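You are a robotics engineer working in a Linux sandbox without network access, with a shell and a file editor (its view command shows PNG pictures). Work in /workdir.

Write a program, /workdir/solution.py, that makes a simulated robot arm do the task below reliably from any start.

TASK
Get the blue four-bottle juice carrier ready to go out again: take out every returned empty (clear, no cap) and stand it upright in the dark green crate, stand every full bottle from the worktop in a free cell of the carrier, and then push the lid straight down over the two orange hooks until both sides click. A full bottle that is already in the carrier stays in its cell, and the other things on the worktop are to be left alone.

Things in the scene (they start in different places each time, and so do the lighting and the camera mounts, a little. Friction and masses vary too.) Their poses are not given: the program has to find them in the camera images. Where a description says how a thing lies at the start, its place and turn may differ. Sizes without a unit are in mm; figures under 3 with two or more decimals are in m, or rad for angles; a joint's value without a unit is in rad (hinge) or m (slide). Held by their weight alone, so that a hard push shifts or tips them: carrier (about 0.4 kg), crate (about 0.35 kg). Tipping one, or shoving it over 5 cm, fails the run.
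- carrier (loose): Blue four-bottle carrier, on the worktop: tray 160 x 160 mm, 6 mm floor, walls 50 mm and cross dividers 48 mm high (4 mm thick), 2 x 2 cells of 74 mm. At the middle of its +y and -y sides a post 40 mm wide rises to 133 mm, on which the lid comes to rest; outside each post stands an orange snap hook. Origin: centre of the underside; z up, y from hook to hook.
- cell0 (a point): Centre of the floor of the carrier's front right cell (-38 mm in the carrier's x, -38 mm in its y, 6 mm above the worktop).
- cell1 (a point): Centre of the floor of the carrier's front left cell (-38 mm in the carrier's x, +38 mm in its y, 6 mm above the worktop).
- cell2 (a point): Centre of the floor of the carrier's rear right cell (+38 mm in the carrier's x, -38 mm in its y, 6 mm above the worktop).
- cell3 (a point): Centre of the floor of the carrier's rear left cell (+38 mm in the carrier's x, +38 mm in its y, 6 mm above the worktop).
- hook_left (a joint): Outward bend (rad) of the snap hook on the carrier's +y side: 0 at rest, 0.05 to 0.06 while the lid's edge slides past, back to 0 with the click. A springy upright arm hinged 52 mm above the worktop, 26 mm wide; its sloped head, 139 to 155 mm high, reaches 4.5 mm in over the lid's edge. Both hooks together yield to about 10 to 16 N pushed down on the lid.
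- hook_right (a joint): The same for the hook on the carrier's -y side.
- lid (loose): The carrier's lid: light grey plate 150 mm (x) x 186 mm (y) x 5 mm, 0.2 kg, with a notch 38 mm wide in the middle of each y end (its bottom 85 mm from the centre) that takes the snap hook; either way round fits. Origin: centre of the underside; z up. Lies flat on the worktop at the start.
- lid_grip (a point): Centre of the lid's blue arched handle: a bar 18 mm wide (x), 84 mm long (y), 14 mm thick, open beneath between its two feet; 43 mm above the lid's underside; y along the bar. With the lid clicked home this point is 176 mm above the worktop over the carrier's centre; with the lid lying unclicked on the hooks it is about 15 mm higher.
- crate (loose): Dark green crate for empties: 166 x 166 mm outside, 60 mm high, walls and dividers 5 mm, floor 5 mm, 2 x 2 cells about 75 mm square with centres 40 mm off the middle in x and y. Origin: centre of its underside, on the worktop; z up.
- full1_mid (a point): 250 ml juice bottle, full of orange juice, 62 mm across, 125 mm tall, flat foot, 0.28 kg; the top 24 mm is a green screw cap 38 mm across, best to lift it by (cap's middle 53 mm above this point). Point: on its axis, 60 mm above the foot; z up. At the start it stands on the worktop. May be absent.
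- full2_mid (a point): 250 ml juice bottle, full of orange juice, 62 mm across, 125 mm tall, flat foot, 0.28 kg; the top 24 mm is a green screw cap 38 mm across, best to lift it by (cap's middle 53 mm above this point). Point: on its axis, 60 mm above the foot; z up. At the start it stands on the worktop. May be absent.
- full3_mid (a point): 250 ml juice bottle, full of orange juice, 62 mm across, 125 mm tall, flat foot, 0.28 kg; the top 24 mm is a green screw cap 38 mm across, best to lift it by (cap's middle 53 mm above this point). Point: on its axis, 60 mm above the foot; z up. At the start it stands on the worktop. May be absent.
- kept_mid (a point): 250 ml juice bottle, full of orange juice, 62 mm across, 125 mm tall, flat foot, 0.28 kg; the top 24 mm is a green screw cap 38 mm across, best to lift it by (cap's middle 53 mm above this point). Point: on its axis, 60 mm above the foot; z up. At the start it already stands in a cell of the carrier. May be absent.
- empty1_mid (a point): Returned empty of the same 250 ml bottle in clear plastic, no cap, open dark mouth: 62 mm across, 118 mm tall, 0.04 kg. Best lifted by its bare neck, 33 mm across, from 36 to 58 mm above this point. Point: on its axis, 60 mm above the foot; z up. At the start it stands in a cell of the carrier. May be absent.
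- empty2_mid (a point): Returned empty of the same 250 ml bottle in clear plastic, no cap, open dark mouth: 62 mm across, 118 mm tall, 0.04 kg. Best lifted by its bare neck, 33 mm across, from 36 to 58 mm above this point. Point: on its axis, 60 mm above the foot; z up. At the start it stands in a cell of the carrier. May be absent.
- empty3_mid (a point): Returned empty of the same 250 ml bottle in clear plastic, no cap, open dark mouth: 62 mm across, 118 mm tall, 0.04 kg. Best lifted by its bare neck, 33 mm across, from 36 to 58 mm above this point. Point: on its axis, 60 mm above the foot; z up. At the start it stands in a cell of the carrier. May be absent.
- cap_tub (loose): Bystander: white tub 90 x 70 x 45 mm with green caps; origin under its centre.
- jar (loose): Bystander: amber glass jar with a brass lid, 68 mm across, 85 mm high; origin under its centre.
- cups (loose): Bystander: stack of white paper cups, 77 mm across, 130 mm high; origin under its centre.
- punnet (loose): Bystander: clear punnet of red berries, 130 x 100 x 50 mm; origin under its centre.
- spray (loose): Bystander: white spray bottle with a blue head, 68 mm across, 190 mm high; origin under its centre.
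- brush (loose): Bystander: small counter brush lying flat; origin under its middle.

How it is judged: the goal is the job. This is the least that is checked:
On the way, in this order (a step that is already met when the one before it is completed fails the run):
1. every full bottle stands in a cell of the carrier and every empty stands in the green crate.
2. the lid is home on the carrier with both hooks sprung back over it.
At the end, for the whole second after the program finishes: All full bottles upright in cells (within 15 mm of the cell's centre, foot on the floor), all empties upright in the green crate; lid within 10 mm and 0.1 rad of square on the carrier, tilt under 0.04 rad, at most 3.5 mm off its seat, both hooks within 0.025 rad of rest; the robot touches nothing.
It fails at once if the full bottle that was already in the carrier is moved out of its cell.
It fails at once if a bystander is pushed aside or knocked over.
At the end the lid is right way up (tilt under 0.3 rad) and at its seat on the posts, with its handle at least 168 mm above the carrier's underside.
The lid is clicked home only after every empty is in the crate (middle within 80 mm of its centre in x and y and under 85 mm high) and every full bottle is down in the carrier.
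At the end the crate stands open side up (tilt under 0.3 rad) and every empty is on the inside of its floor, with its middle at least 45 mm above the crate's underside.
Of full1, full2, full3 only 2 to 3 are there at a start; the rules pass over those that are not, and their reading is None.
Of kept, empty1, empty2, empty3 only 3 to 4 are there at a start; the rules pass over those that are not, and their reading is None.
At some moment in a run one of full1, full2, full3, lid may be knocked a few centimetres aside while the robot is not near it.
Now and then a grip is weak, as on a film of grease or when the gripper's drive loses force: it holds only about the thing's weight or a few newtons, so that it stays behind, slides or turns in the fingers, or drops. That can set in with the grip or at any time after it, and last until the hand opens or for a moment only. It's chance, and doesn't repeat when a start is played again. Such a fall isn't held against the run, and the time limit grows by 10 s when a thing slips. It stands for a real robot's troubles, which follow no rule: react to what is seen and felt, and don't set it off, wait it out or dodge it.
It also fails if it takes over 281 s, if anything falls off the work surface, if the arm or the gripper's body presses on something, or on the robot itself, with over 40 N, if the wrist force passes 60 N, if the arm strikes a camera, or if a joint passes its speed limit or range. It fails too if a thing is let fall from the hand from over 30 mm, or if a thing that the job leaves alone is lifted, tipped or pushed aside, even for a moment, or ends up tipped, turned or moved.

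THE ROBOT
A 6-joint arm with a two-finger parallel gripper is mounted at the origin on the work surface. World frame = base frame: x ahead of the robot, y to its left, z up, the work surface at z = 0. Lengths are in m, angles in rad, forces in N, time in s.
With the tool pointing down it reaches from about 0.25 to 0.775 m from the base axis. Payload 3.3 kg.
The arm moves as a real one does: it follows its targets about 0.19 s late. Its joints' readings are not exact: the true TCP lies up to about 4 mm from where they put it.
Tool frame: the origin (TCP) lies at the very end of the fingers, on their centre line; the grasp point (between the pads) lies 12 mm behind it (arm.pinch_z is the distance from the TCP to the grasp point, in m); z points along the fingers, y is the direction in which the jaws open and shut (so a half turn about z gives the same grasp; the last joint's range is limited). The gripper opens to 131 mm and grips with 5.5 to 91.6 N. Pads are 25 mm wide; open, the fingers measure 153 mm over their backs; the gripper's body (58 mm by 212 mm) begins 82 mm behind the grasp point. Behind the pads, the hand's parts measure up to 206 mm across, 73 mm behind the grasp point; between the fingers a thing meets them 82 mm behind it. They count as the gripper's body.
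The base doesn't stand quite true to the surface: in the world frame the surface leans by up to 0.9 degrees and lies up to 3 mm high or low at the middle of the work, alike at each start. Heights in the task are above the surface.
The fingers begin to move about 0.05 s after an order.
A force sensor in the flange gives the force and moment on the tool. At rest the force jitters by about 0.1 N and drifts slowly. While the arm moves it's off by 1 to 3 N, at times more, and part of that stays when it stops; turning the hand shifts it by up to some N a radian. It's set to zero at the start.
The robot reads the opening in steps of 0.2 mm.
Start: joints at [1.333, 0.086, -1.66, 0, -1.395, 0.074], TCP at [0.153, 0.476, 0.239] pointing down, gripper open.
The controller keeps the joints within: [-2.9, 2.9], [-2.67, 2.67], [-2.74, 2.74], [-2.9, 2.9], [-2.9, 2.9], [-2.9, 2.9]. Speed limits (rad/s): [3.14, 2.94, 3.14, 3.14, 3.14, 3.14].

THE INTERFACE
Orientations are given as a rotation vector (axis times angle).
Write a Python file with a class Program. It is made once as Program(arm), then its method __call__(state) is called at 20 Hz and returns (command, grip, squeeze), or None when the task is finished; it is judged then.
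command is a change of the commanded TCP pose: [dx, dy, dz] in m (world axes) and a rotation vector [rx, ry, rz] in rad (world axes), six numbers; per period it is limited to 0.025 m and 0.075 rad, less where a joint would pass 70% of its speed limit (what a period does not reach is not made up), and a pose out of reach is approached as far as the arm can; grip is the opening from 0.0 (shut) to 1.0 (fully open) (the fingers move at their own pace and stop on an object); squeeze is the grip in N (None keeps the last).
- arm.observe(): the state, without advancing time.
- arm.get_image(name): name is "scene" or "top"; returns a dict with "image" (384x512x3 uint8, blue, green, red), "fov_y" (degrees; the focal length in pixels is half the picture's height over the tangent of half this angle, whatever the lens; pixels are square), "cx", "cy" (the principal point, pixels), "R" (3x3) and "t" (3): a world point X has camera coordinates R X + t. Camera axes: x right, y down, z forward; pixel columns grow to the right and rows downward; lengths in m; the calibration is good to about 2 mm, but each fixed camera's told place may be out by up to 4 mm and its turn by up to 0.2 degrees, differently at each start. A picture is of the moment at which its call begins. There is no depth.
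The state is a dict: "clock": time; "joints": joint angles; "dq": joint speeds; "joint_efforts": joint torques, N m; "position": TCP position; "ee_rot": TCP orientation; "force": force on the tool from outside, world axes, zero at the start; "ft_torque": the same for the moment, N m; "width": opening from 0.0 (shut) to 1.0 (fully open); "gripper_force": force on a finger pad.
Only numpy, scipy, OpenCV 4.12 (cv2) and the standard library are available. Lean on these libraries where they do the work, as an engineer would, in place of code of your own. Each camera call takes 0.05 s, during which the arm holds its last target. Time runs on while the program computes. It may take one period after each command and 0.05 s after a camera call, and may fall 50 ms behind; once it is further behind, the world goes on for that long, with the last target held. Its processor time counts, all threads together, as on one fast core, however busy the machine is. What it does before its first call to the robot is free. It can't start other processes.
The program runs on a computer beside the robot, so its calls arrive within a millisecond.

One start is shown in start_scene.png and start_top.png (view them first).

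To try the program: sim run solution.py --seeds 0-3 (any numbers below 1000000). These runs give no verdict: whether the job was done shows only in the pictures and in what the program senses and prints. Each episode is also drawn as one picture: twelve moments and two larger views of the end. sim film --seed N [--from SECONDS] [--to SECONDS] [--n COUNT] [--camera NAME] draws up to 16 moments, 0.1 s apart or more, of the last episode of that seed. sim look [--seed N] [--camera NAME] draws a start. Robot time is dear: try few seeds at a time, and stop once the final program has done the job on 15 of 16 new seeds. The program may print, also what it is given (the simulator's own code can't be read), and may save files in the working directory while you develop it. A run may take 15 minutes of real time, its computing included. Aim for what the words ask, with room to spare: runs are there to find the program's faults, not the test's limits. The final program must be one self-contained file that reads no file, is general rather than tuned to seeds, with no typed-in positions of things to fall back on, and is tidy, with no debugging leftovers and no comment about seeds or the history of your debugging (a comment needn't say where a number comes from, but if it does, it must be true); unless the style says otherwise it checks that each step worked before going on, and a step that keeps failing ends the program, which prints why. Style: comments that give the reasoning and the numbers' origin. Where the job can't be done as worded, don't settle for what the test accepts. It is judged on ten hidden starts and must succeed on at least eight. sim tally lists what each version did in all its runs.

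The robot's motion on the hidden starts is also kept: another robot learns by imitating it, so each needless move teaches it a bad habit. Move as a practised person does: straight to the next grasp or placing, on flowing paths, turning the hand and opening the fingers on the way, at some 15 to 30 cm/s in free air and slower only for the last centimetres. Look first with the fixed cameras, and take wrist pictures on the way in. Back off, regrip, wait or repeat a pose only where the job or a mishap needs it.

View /workdir/start_scene.png

View /workdir/start_top.png

```bash
cd /workdir; ls -la; sim --help; sim run --help; sim look --help; sim film --help; nproc; python3 -c "import cv2,scipy,numpy;print(cv2.__version__,scipy.__version__,numpy.__version__)"; pip list 2>/dev/null
```

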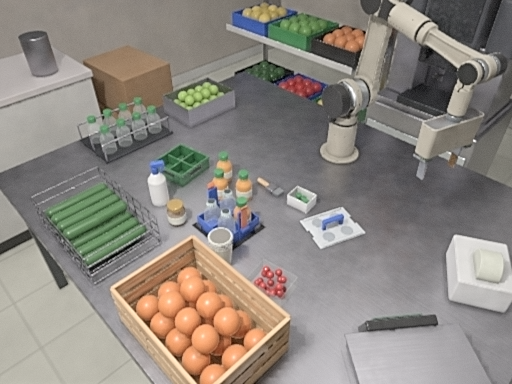

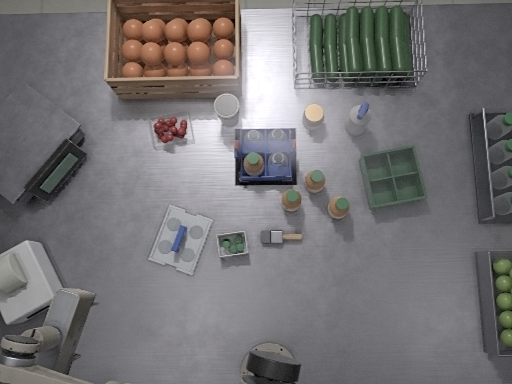

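```text
total 576
drwxr-xr-x  3 agent agent   4096 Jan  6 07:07 .
drwxr-xr-x 23 root  root    4096 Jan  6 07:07 ..
drwxr-xr-x  2 agent agent   4096 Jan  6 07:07 pics
-rw-r--r--  1 agent agent 314208 Jan  1  1970 start_scene.png
-rw-r--r--  1 agent agent 258579 Jan  1  1970 start_top.png
usage: sim [-h] {run,look,film,tally} ...

positional arguments:
  {run,look,film,tally}

options:
  -h, --help            show this help message and exit
usage: sim run [-h] [--seeds SEEDS] [--film] program

positional arguments:
  program

options:
  -h, --help     show this help message and exit
  --seeds SEEDS
  --film
usage: sim look [-h] [--seed SEED] [--camera CAMERA]

options:
  -h, --help       show this help message and exit
  --seed SEED
  --camera CAMERA
usage: sim film [-h] [--seed SEED] [--from START] [--to STOP] [--n N]
                [--camera CAMERA]

options:
  -h, --help       show this help message and exit
  --seed SEED
  --from START
  --to STOP
  --n N
  --camera CAMERA
4
4.12.0 1.16.1 2.3.5
```

```bash
cd /workdir; mkdir -p data; cat > cap.py <<'E'
import numpy as np, pickle, time, os
class Program:
    def __init__(s, arm):
        s.arm=arm
    def __call__(s, st):
        d={n:[s.arm.get_image(n) for _ in range(2)] for n in ('top','scene')}
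        d['state']=st
        print(st, s.arm.pinch_z, [a for a in dir(s.arm) if not a.startswith('_')])
        for n in ('top','scene'): print({k:v for k,v in d[n][0].items() if k!='image'})
        k=len(os.listdir('/workdir/data'))
        pickle.dump(d,open('/workdir/data/c%03d.pkl'%k,'wb'))
        return None
E
time sim run cap.py --seeds 0; ls data pics
```

```text
seed 0: ran (1.5 s)
  peaks (forces smoothed over 0.04 s; joint_speed as a share of its limit): {'wrist_N': 0.02, 'joint_speed': 0.0}
  printed:
    {'clock': 0.0, 'joints': array([ 1.33299312e+00,  8.64951277e-02, -1.66077325e+00,  1.16827711e-04,
           -1.39519930e+00,  7.39779338e-02]), 'dq': array([ 2.72539106e-04,  5.42542241e-05,  2.49320338e-04, -4.80420723e-05,
           -1.00720113e-03,  4.63743889e-05]), 'joint_efforts': array([-4.40318861e-02, -2.24445653e+01,  2.30236829e+01, -1.01035736e+00,
           -1.01539530e-02,  1.33770125e-02]), 'position': array([0.15328899, 0.4756803 , 0.23808153]), 'ee_rot': array([ 2.53903645e+00,  1.84929494e+00, -1.16487051e-03]), 'force': array([0., 0., 0.]), 'ft_torque': array([-6.93017145e-05, -9.75097264e-04,  5.89846476e-04]), 'gripper_force': 0.0, 'width': 0.9998856533008081} 0.0115 ['PlanningError', 'get_image', 'observe', 'pinch_z']
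    {'fov_y': 41.64743312135976, 'cx': 263.7588057467162, 'cy': 193.47148313548047, 'R': array([[-0.01978934, -0.9997816 , -0.00671804],
           [-0.97972999,  0.02073128, -0.199247  ],
           [ 0.19934276,  0.0026389 , -0.97992627]]), 't': array([-0.00959615,  0.55629222,  1.50281702])}
    {'fov_y': 49.433693525252345, 'cx': 250.69017623932905, 'cy': 187.9866475789816, 'R': array([[-0.73826985,  0.67439761,  0.0120617 ],
           [ 0.44222743,  0.49745858, -0.74630413],
           [-0.50930592, -0.54563982, -0.6654958 ]]), 't': array([ 0.39988198, -0.19324875,  1.87796732])}
1 run
data:
c000.pkl

pics:

real	0m6.171s
user	0m0.042s
sys	0m0.004s
```

```bash
cd /workdir; for i in $(seq 1 15); do sim run cap.py --seeds $i | head -1; done; ls data pics
cat > v.py <<'E'
import pickle,cv2,numpy as np,glob
def load(k): return pickle.load(open('/workdir/data/c%03d.pkl'%k,'rb'))
if __name__=='__main__':
  for n in ('top','scene'):
    ims=[load(k)[n][0]['image'] for k in range(16)]
    for j in range(2):
        a=ims[j*8:j*8+8]
        cv2.imwrite(f'm_{n}{j}.png',np.vstack([np.hstack(a[i*3:i*3+3]+[a[0]*0]*(3-len(a[i*3:i*3+3]))) for i in range(3)]))
  for k in range(16):
    d=load(k)
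    print(k,[ (np.round(-d[n][0]['R'].T@d[n][0]['t'],3),round(d[n][0]['fov_y'],1),round(d[n][0]['cx']), np.std(d[n][0]['image']*1.-d[n][1]['image']).round(2)) for n in ('top','scene')])
E
python3 v.py
```

```text
seed 1: ran (1.5 s)
seed 2: ran (1.5 s)
seed 3: ran (1.5 s)
seed 4: ran (1.5 s)
seed 5: ran (1.5 s)
seed 6: ran (1.5 s)
seed 7: ran (1.5 s)
seed 8: ran (1.5 s)
seed 9: ran (1.5 s)
seed 10: ran (1.5 s)
seed 11: ran (1.5 s)
seed 12: ran (1.5 s)
seed 13: ran (1.5 s)
seed 14: ran (1.5 s)
seed 15: ran (1.5 s)
data:
c000.pkl
c001.pkl
c002.pkl
c003.pkl
c004.pkl
c005.pkl
c006.pkl
c007.pkl
c008.pkl
c009.pkl
c010.pkl
c011.pkl
c012.pkl
c013.pkl
c014.pkl
c015.pkl

pics:
0 [(array([ 0.245, -0.025,  1.583]), 41.6, 264, np.float64(2.38)), (array([1.337, 0.851, 1.101]), 49.4, 251, np.float64(3.41))]
1 [(array([ 0.23 , -0.015,  1.606]), 41.6, 264, np.float64(2.04)), (array([1.339, 0.829, 1.064]), 49.4, 251, np.float64(3.87))]
2 [(array([0.24 , 0.003, 1.609]), 41.6, 264, np.float64(2.63)), (array([1.357, 0.856, 1.088]), 49.4, 251, np.float64(3.18))]
3 [(array([ 0.253, -0.014,  1.611]), 41.6, 264, np.float64(2.52)), (array([1.356, 0.84 , 1.09 ]), 49.4, 251, np.float64(2.96))]
4 [(array([ 0.231, -0.028,  1.61 ]), 41.6, 264, np.float64(2.01)), (array([1.353, 0.866, 1.088]), 49.4, 251, np.float64(3.77))]
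5 [(array([ 0.239, -0.003,  1.598]), 41.6, 264, np.float64(2.59)), (array([1.342, 0.838, 1.087]), 49.4, 251, np.float64(3.3))]
6 [(array([ 0.267, -0.029,  1.598]), 41.6, 264, np.float64(2.17)), (array([1.338, 0.844, 1.094]), 49.4, 251, np.float64(3.92))]
7 [(array([ 0.228, -0.024,  1.59 ]), 41.6, 264, np.float64(2.03)), (array([1.332, 0.832, 1.063]), 49.4, 251, np.float64(3.1))]
8 [(array([ 0.261, -0.005,  1.6  ]), 41.6, 264, np.float64(2.26)), (array([1.369, 0.849, 1.063]), 49.4, 251, np.float64(3.53))]
9 [(array([ 0.238, -0.017,  1.61 ]), 41.6, 264, np.float64(2.3)), (array([1.346, 0.857, 1.074]), 49.4, 251, np.float64(3.39))]
10 [(array([ 0.266, -0.023,  1.616]), 41.6, 264, np.float64(2.24)), (array([1.34 , 0.854, 1.085]), 49.4, 251, np.float64(4.04))]
11 [(array([ 0.237, -0.023,  1.616]), 41.6, 264, np.float64(1.96)), (array([1.332, 0.867, 1.087]), 49.4, 251, np.float64(3.55))]
12 [(array([ 0.25 , -0.008,  1.599]), 41.6, 264, np.float64(2.11)), (array([1.344, 0.855, 1.098]), 49.4, 251, np.float64(3.35))]
13 [(array([ 0.264, -0.018,  1.611]), 41.6, 264, np.float64(2.4)), (array([1.362, 0.851, 1.091]), 49.4, 251, np.float64(3.28))]
14 [(array([ 0.261, -0.017,  1.603]), 41.6, 264, np.float64(2.35)), (array([1.356, 0.839, 1.081]), 49.4, 251, np.float64(2.9))]
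15 [(array([ 0.236, -0.011,  1.61 ]), 41.6, 264, np.float64(2.22)), (array([1.34 , 0.826, 1.074]), 49.4, 251, np.float64(3.1))]
```

View /workdir/m_top0.png

View /workdir/m_top1.png

View /workdir/m_scene0.png

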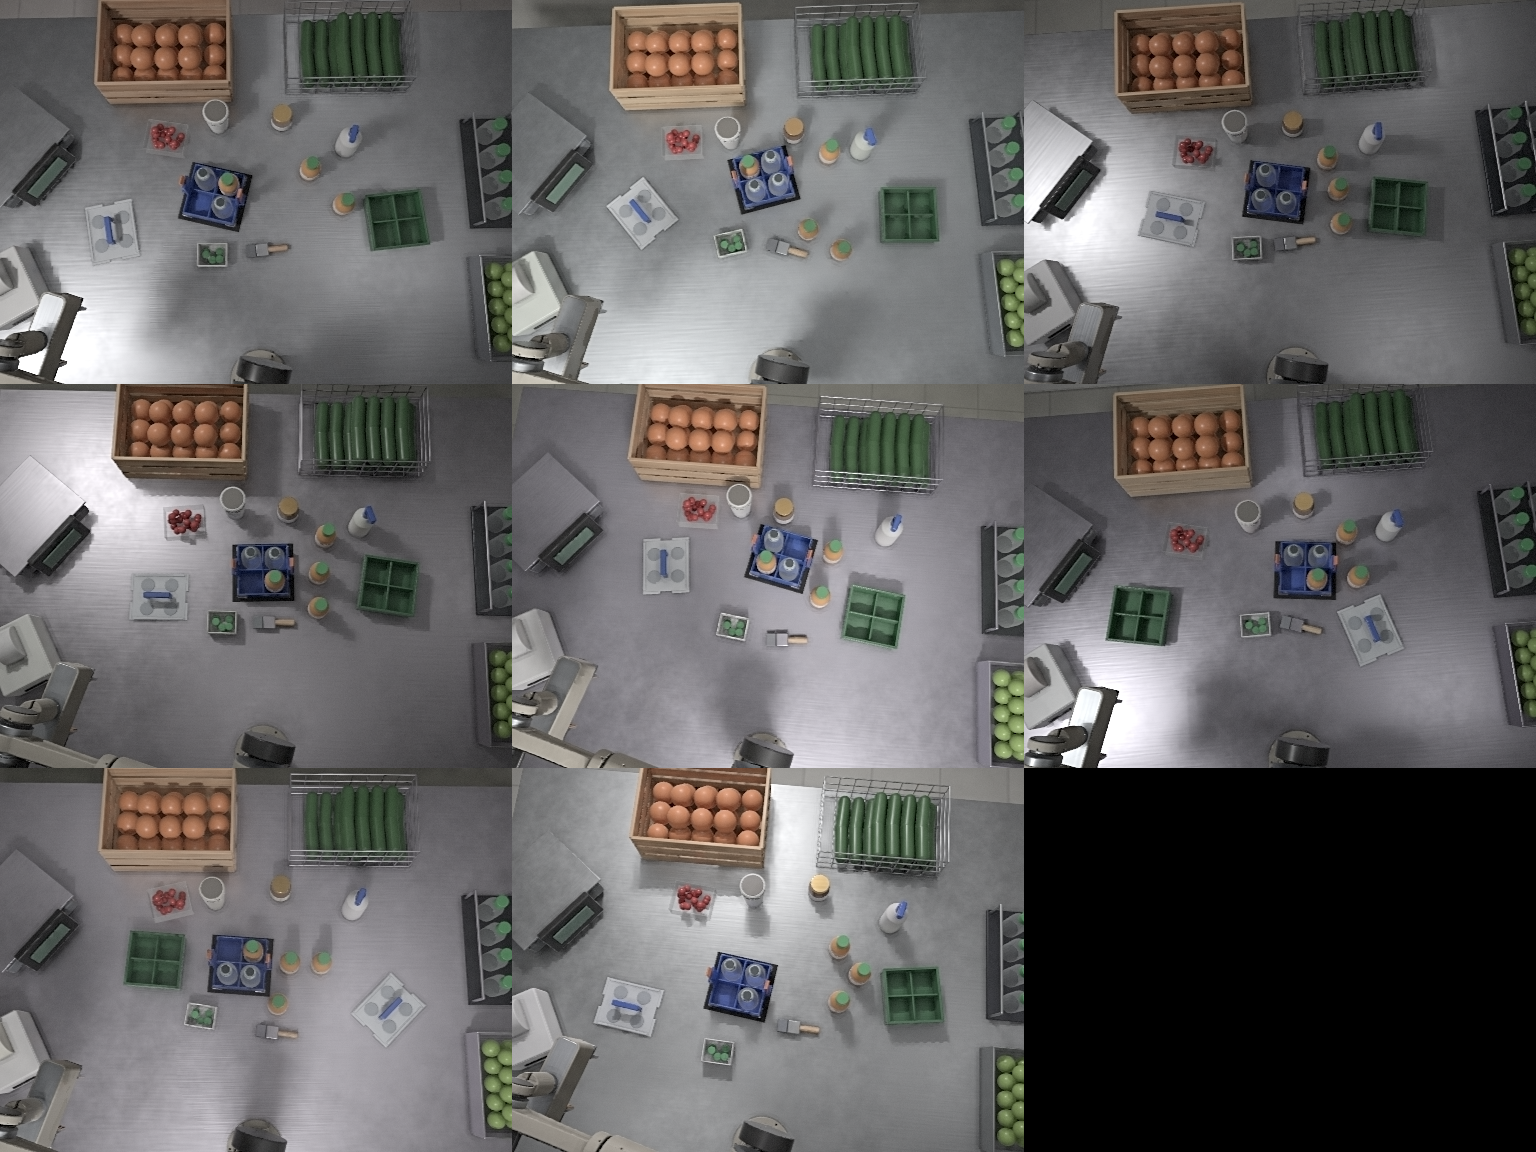

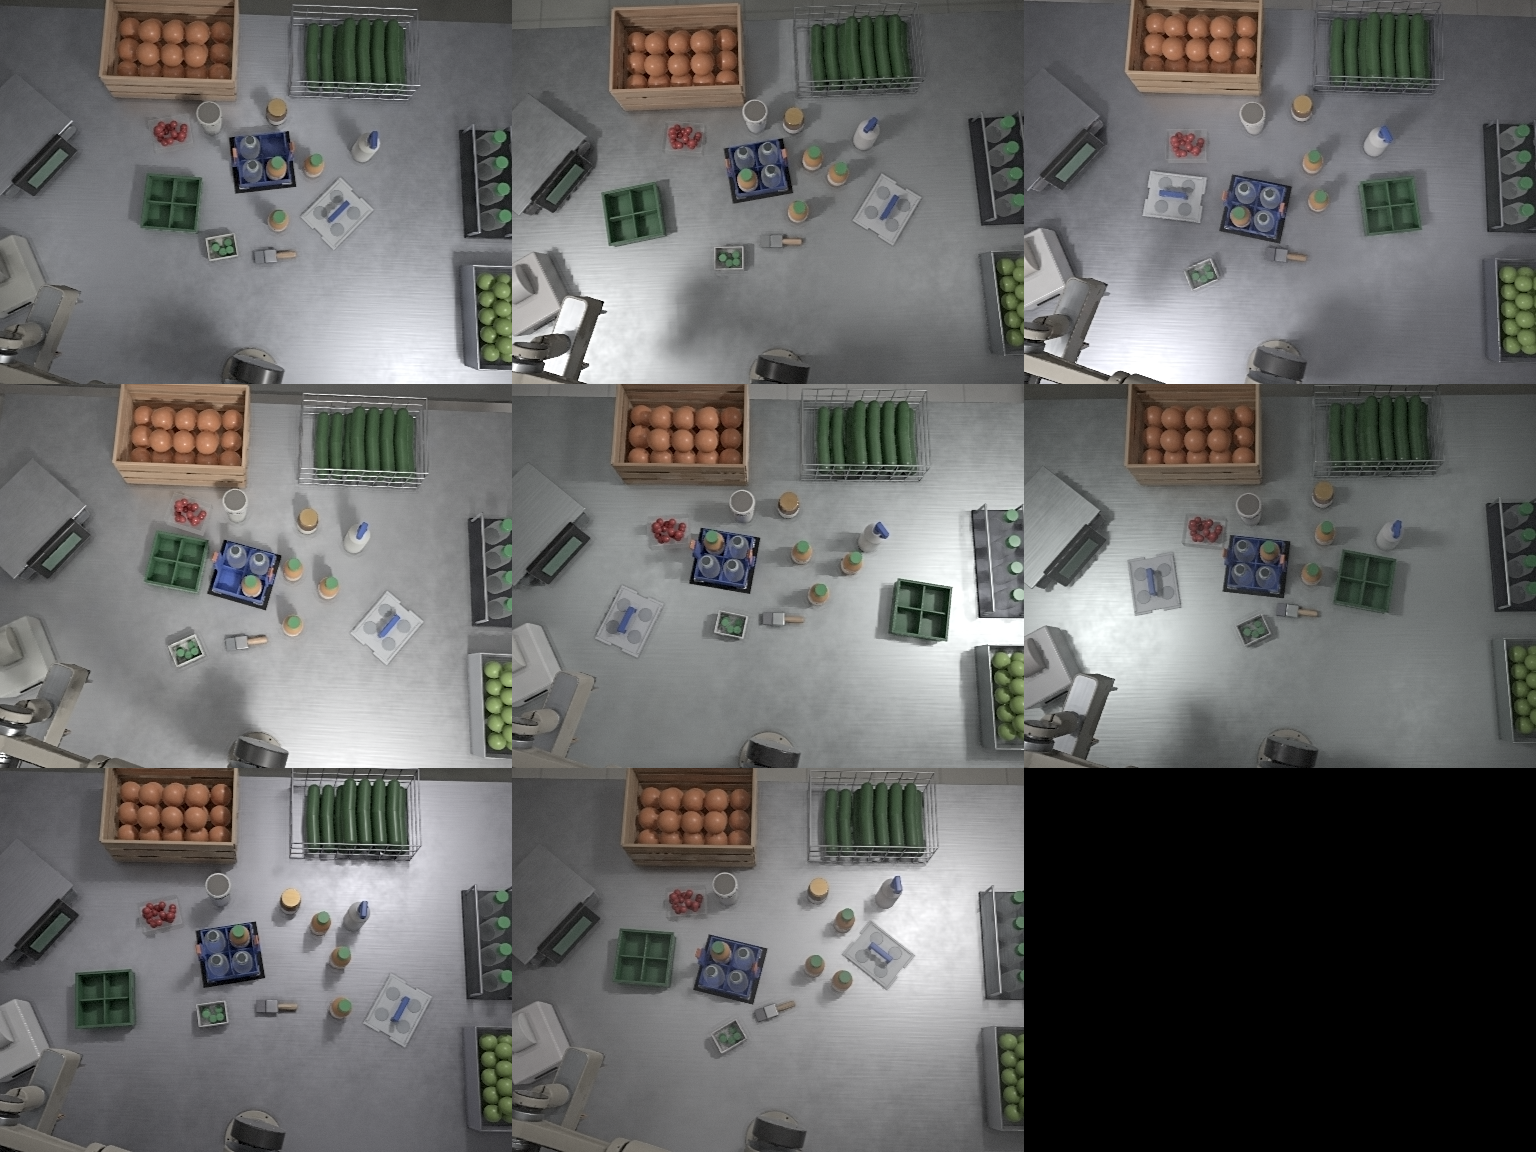

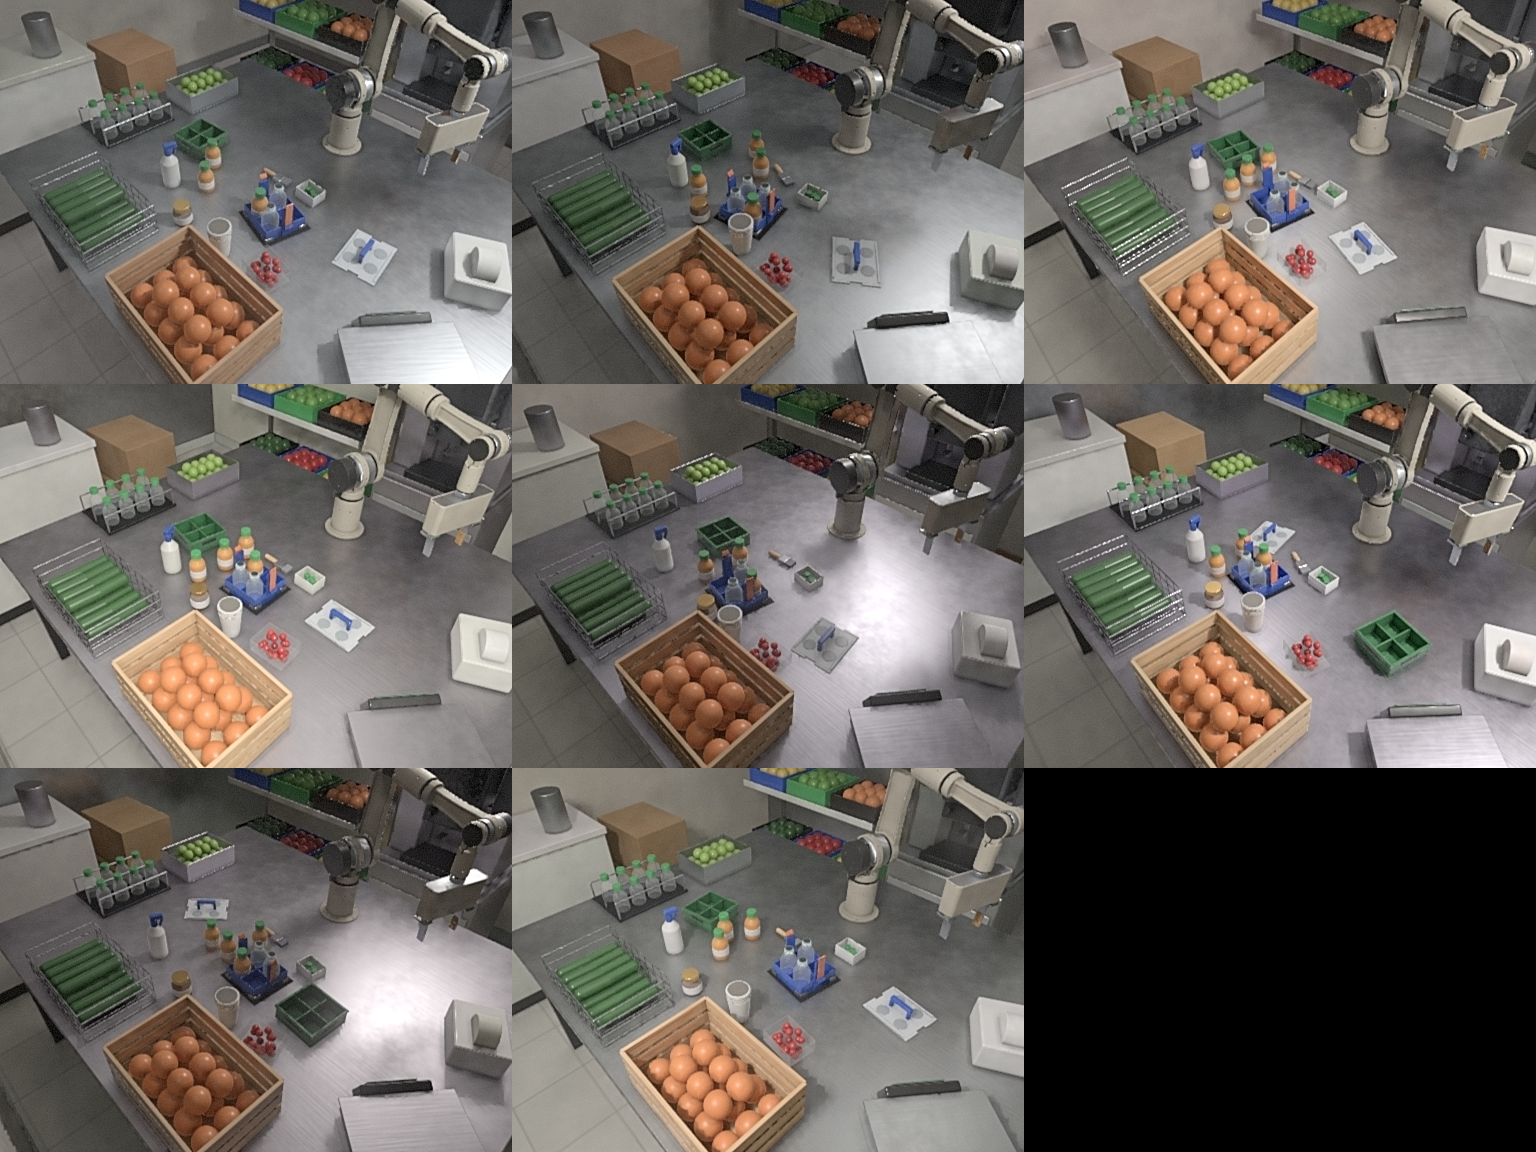

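```bash
cd /workdir; cat > z.py <<'E'
from v import *
def crop(k,n,x0,y0,x1,y1,s):
    d=load(k); im=np.mean([x['image'] for x in d[n]],0).astype(np.uint8)
    return cv2.resize(im[y0:y1,x0:x1],None,fx=s,fy=s,interpolation=cv2.INTER_CUBIC)
cv2.imwrite('z1.png',np.vstack([crop(0,'top',70,120,450,280,4),crop(3,'top',70,120,450,280,4)]))
cv2.imwrite('z2.png',np.vstack([crop(0,'scene',140,110,400,290,5)]))
cv2.imwrite('z3.png',np.vstack([np.hstack([crop(0,'top',170,150,270,240,7),crop(3,'top',215,140,315,230,7)]),np.hstack([crop(0,'scene',225,160,325,250,7),crop(3,'scene',205,150,305,240,7)])]))
cv2.imwrite('z4.png',np.hstack([crop(3,'scene',392,70,512,190,6),crop(3,'top',0,264,120,384,6)]))
E
python3 z.py
```

View /workdir/z1.png

View /workdir/z2.png

View /workdir/z3.png

View /workdir/z4.png

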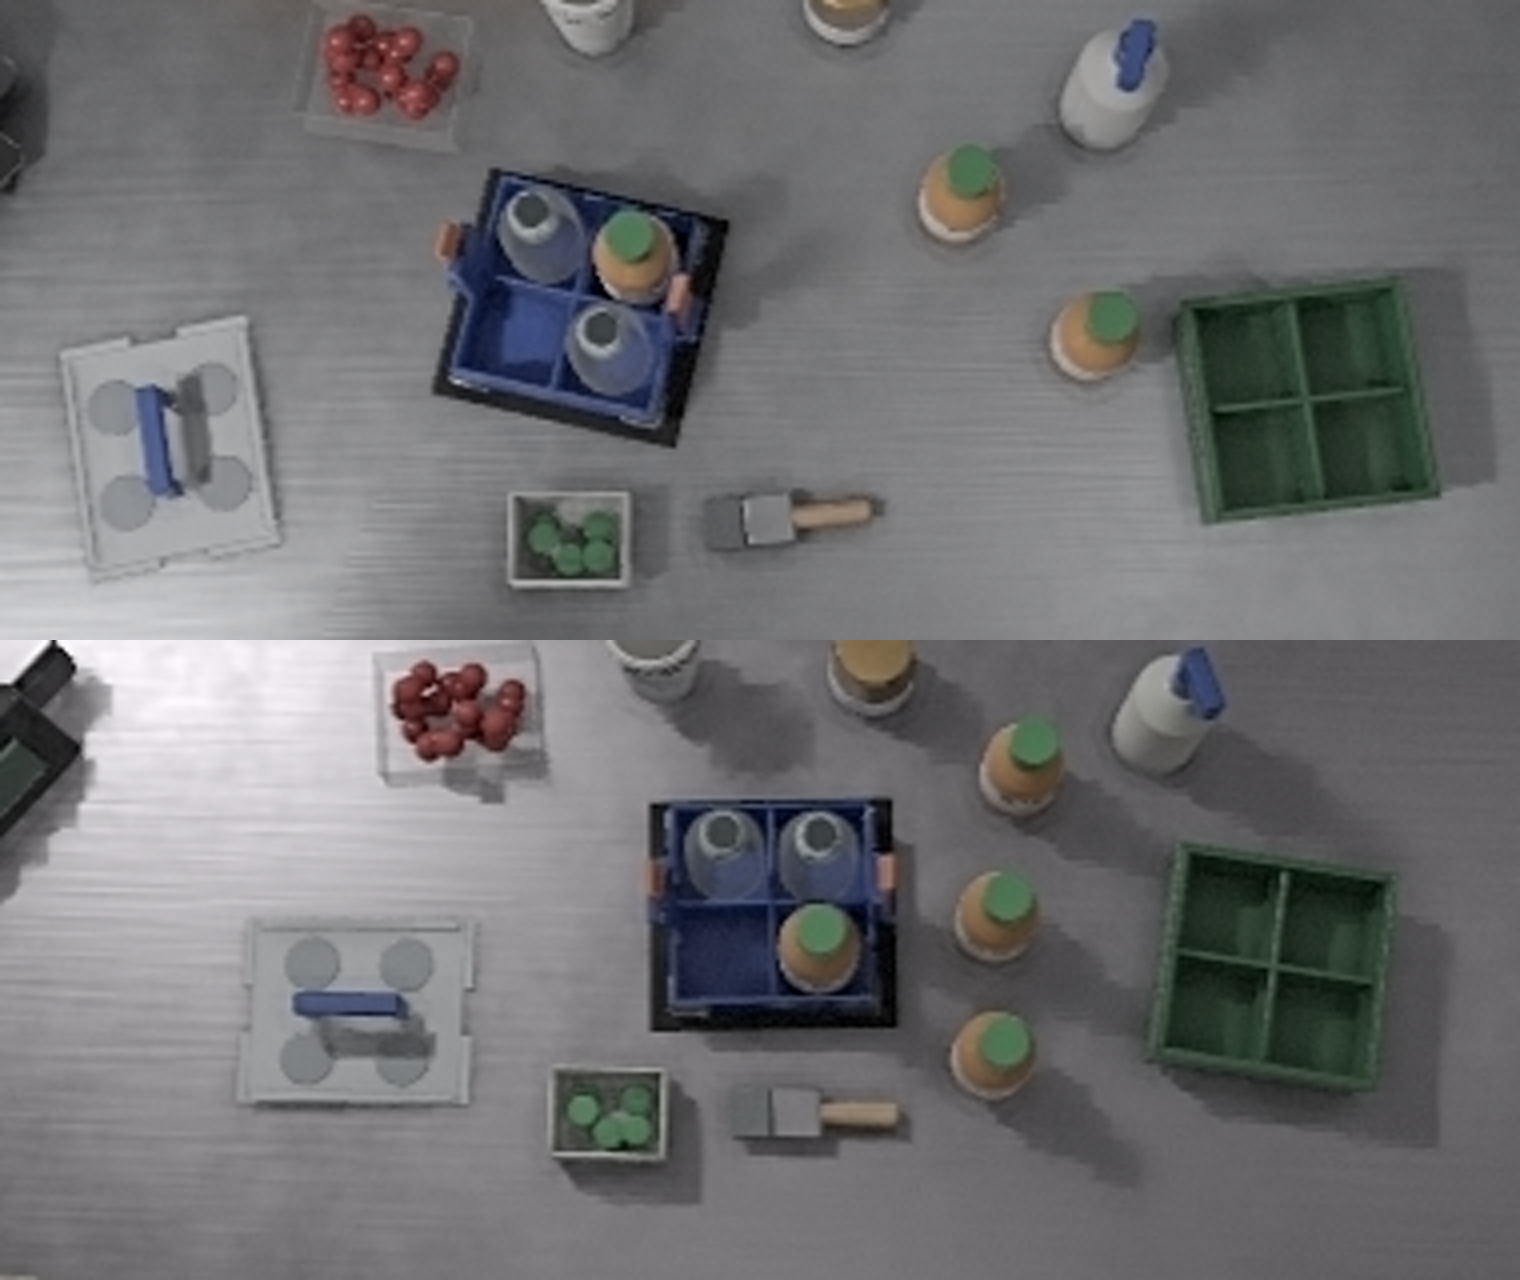

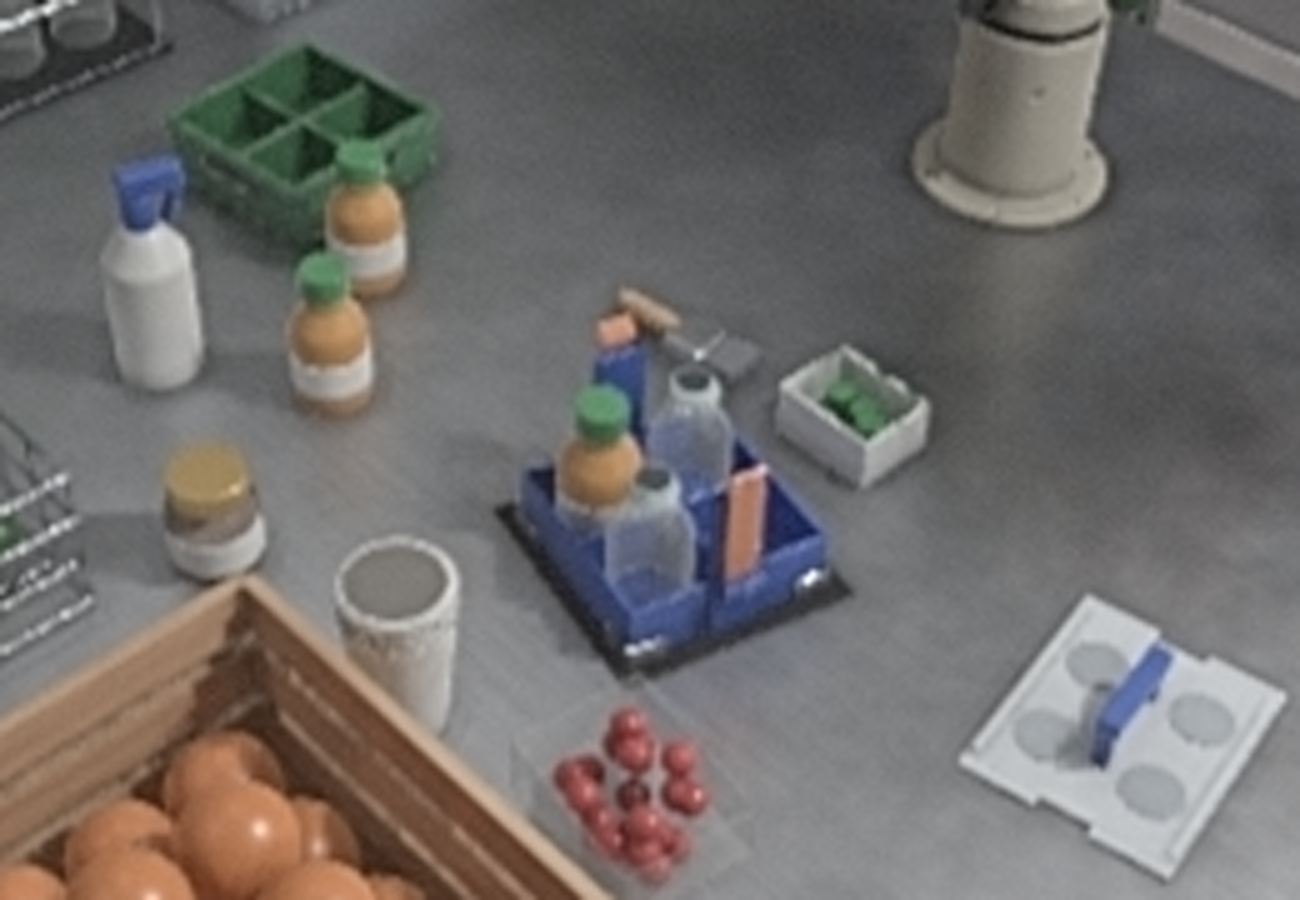

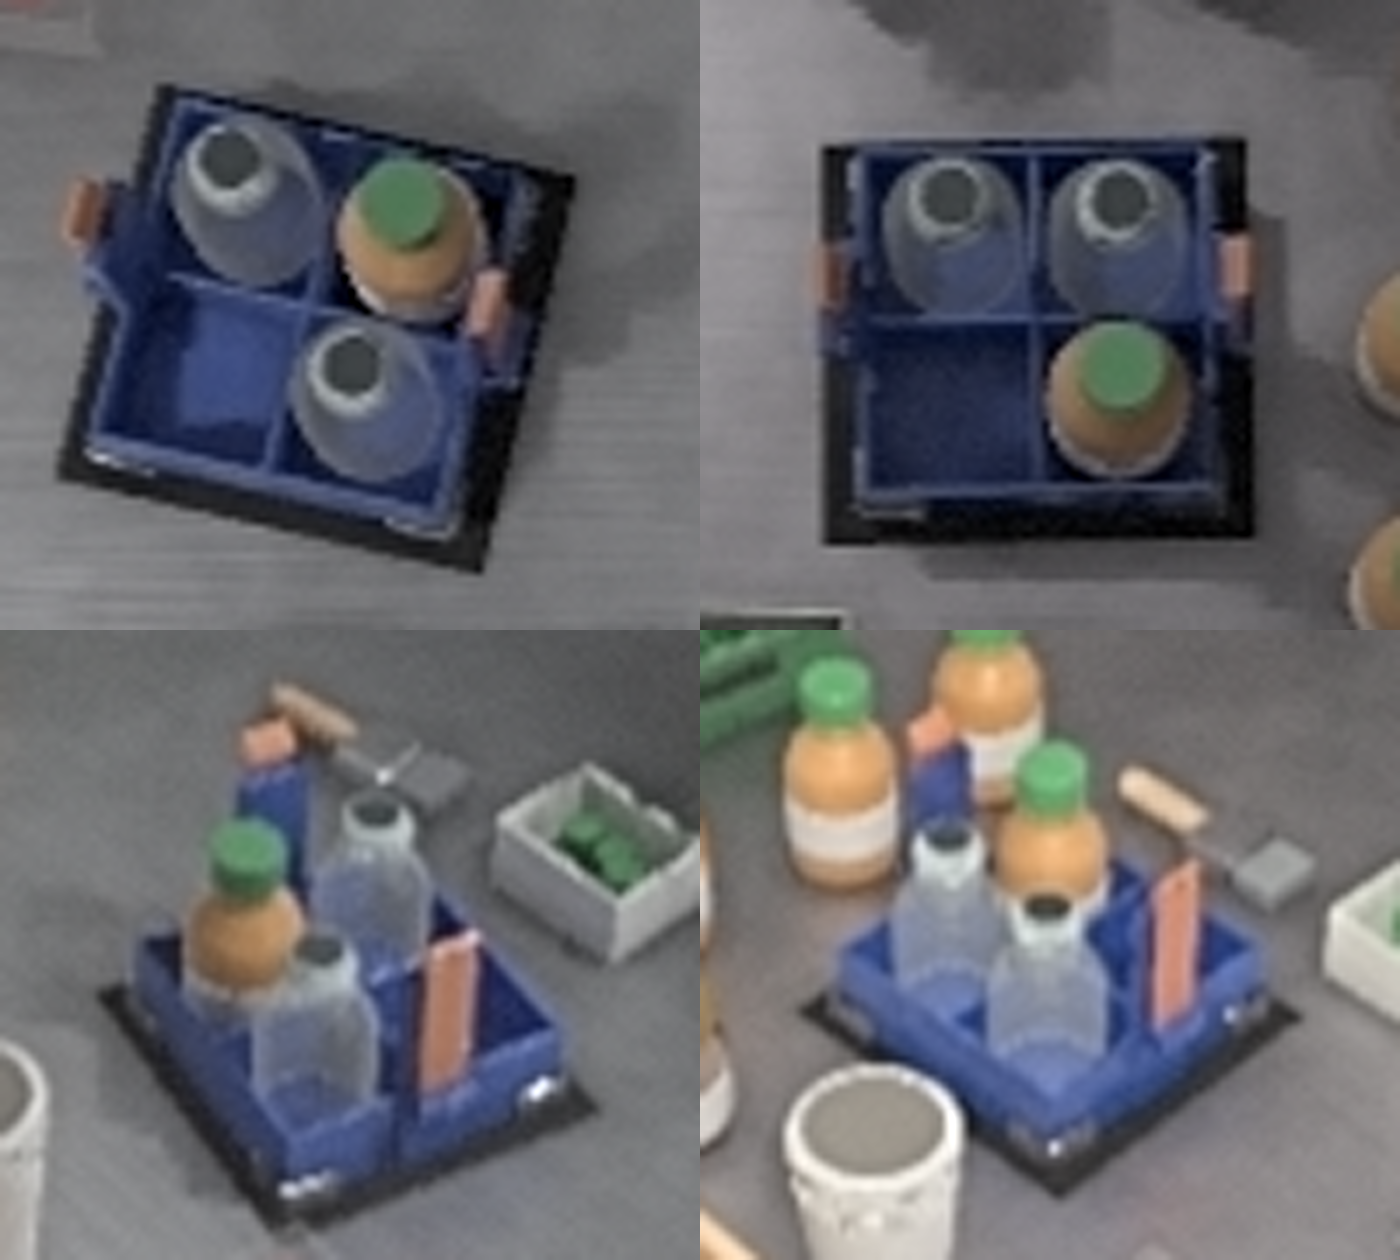

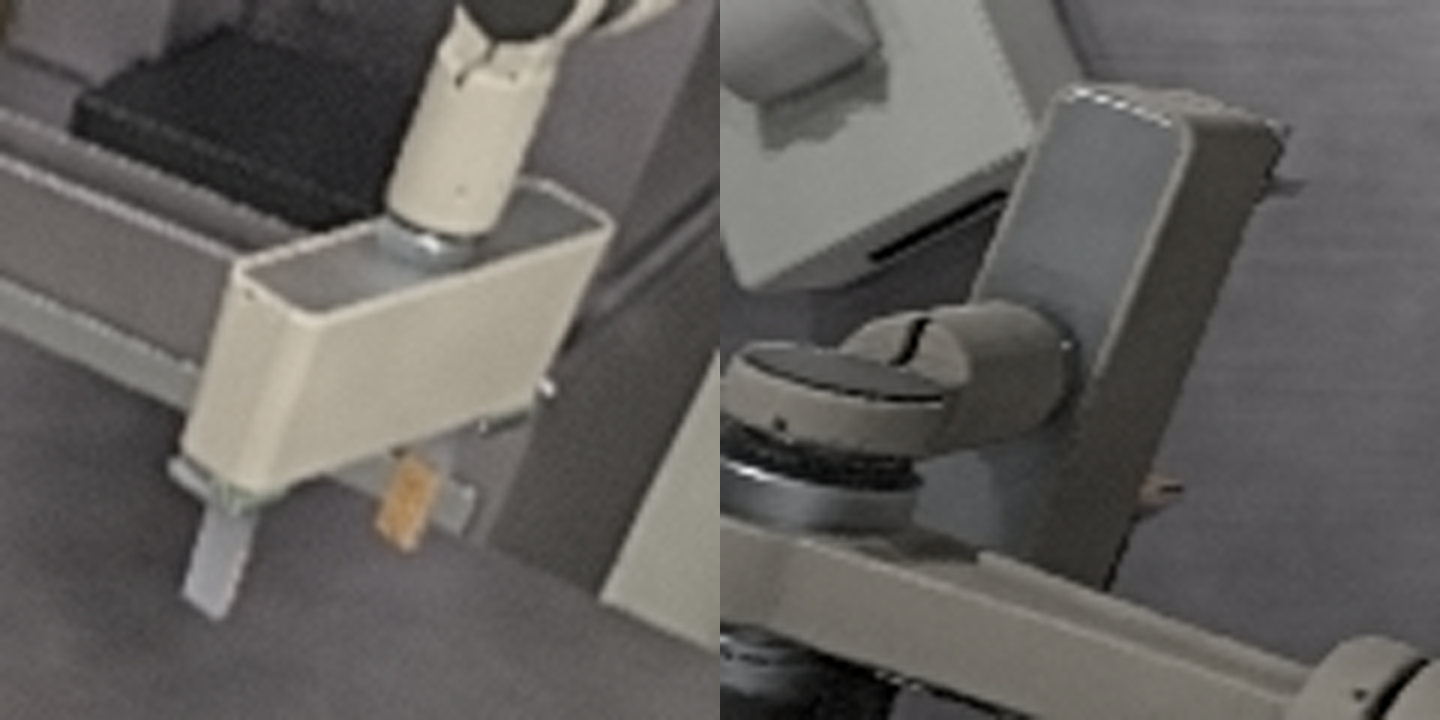

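```bash
cd /workdir; cat > o.py <<'E'
from v import *
def proj(c,P):
    Q=P@c['R'].T+c['t']; f=192/np.tan(np.radians(c['fov_y'])/2)
    return np.stack([c['cx']+f*Q[...,0]/Q[...,2],c['cy']+f*Q[...,1]/Q[...,2]],-1)
if __name__=='__main__':
  out=[]
  for k in range(4):
    c=load(k)['top'][0]
    X,Y=np.meshgrid(np.arange(.9,0.1,-.002),np.arange(.7,-.7,-.002),indexing='ij')
    uv=proj(c,np.stack([X,Y,0*X],-1)).astype('f4')
    im=cv2.remap(c['image'],uv[...,0],uv[...,1],cv2.INTER_CUBIC)
    im[::50]=(0,255,255);im[:,::50]=(0,255,255)
    for i in range(8): cv2.putText(im,'%.1f'%(.9-.1*i),(0,i*50+12),0,.4,(0,0,255))
    for i in range(14): cv2.putText(im,'%.1f'%(.7-.1*i),(i*50,395),0,.4,(0,0,255))
    out.append(im)
  cv2.imwrite('o.png',np.vstack([np.hstack(out[:2]),np.hstack(out[2:])]))
E
python3 o.py
```

View /workdir/o.png

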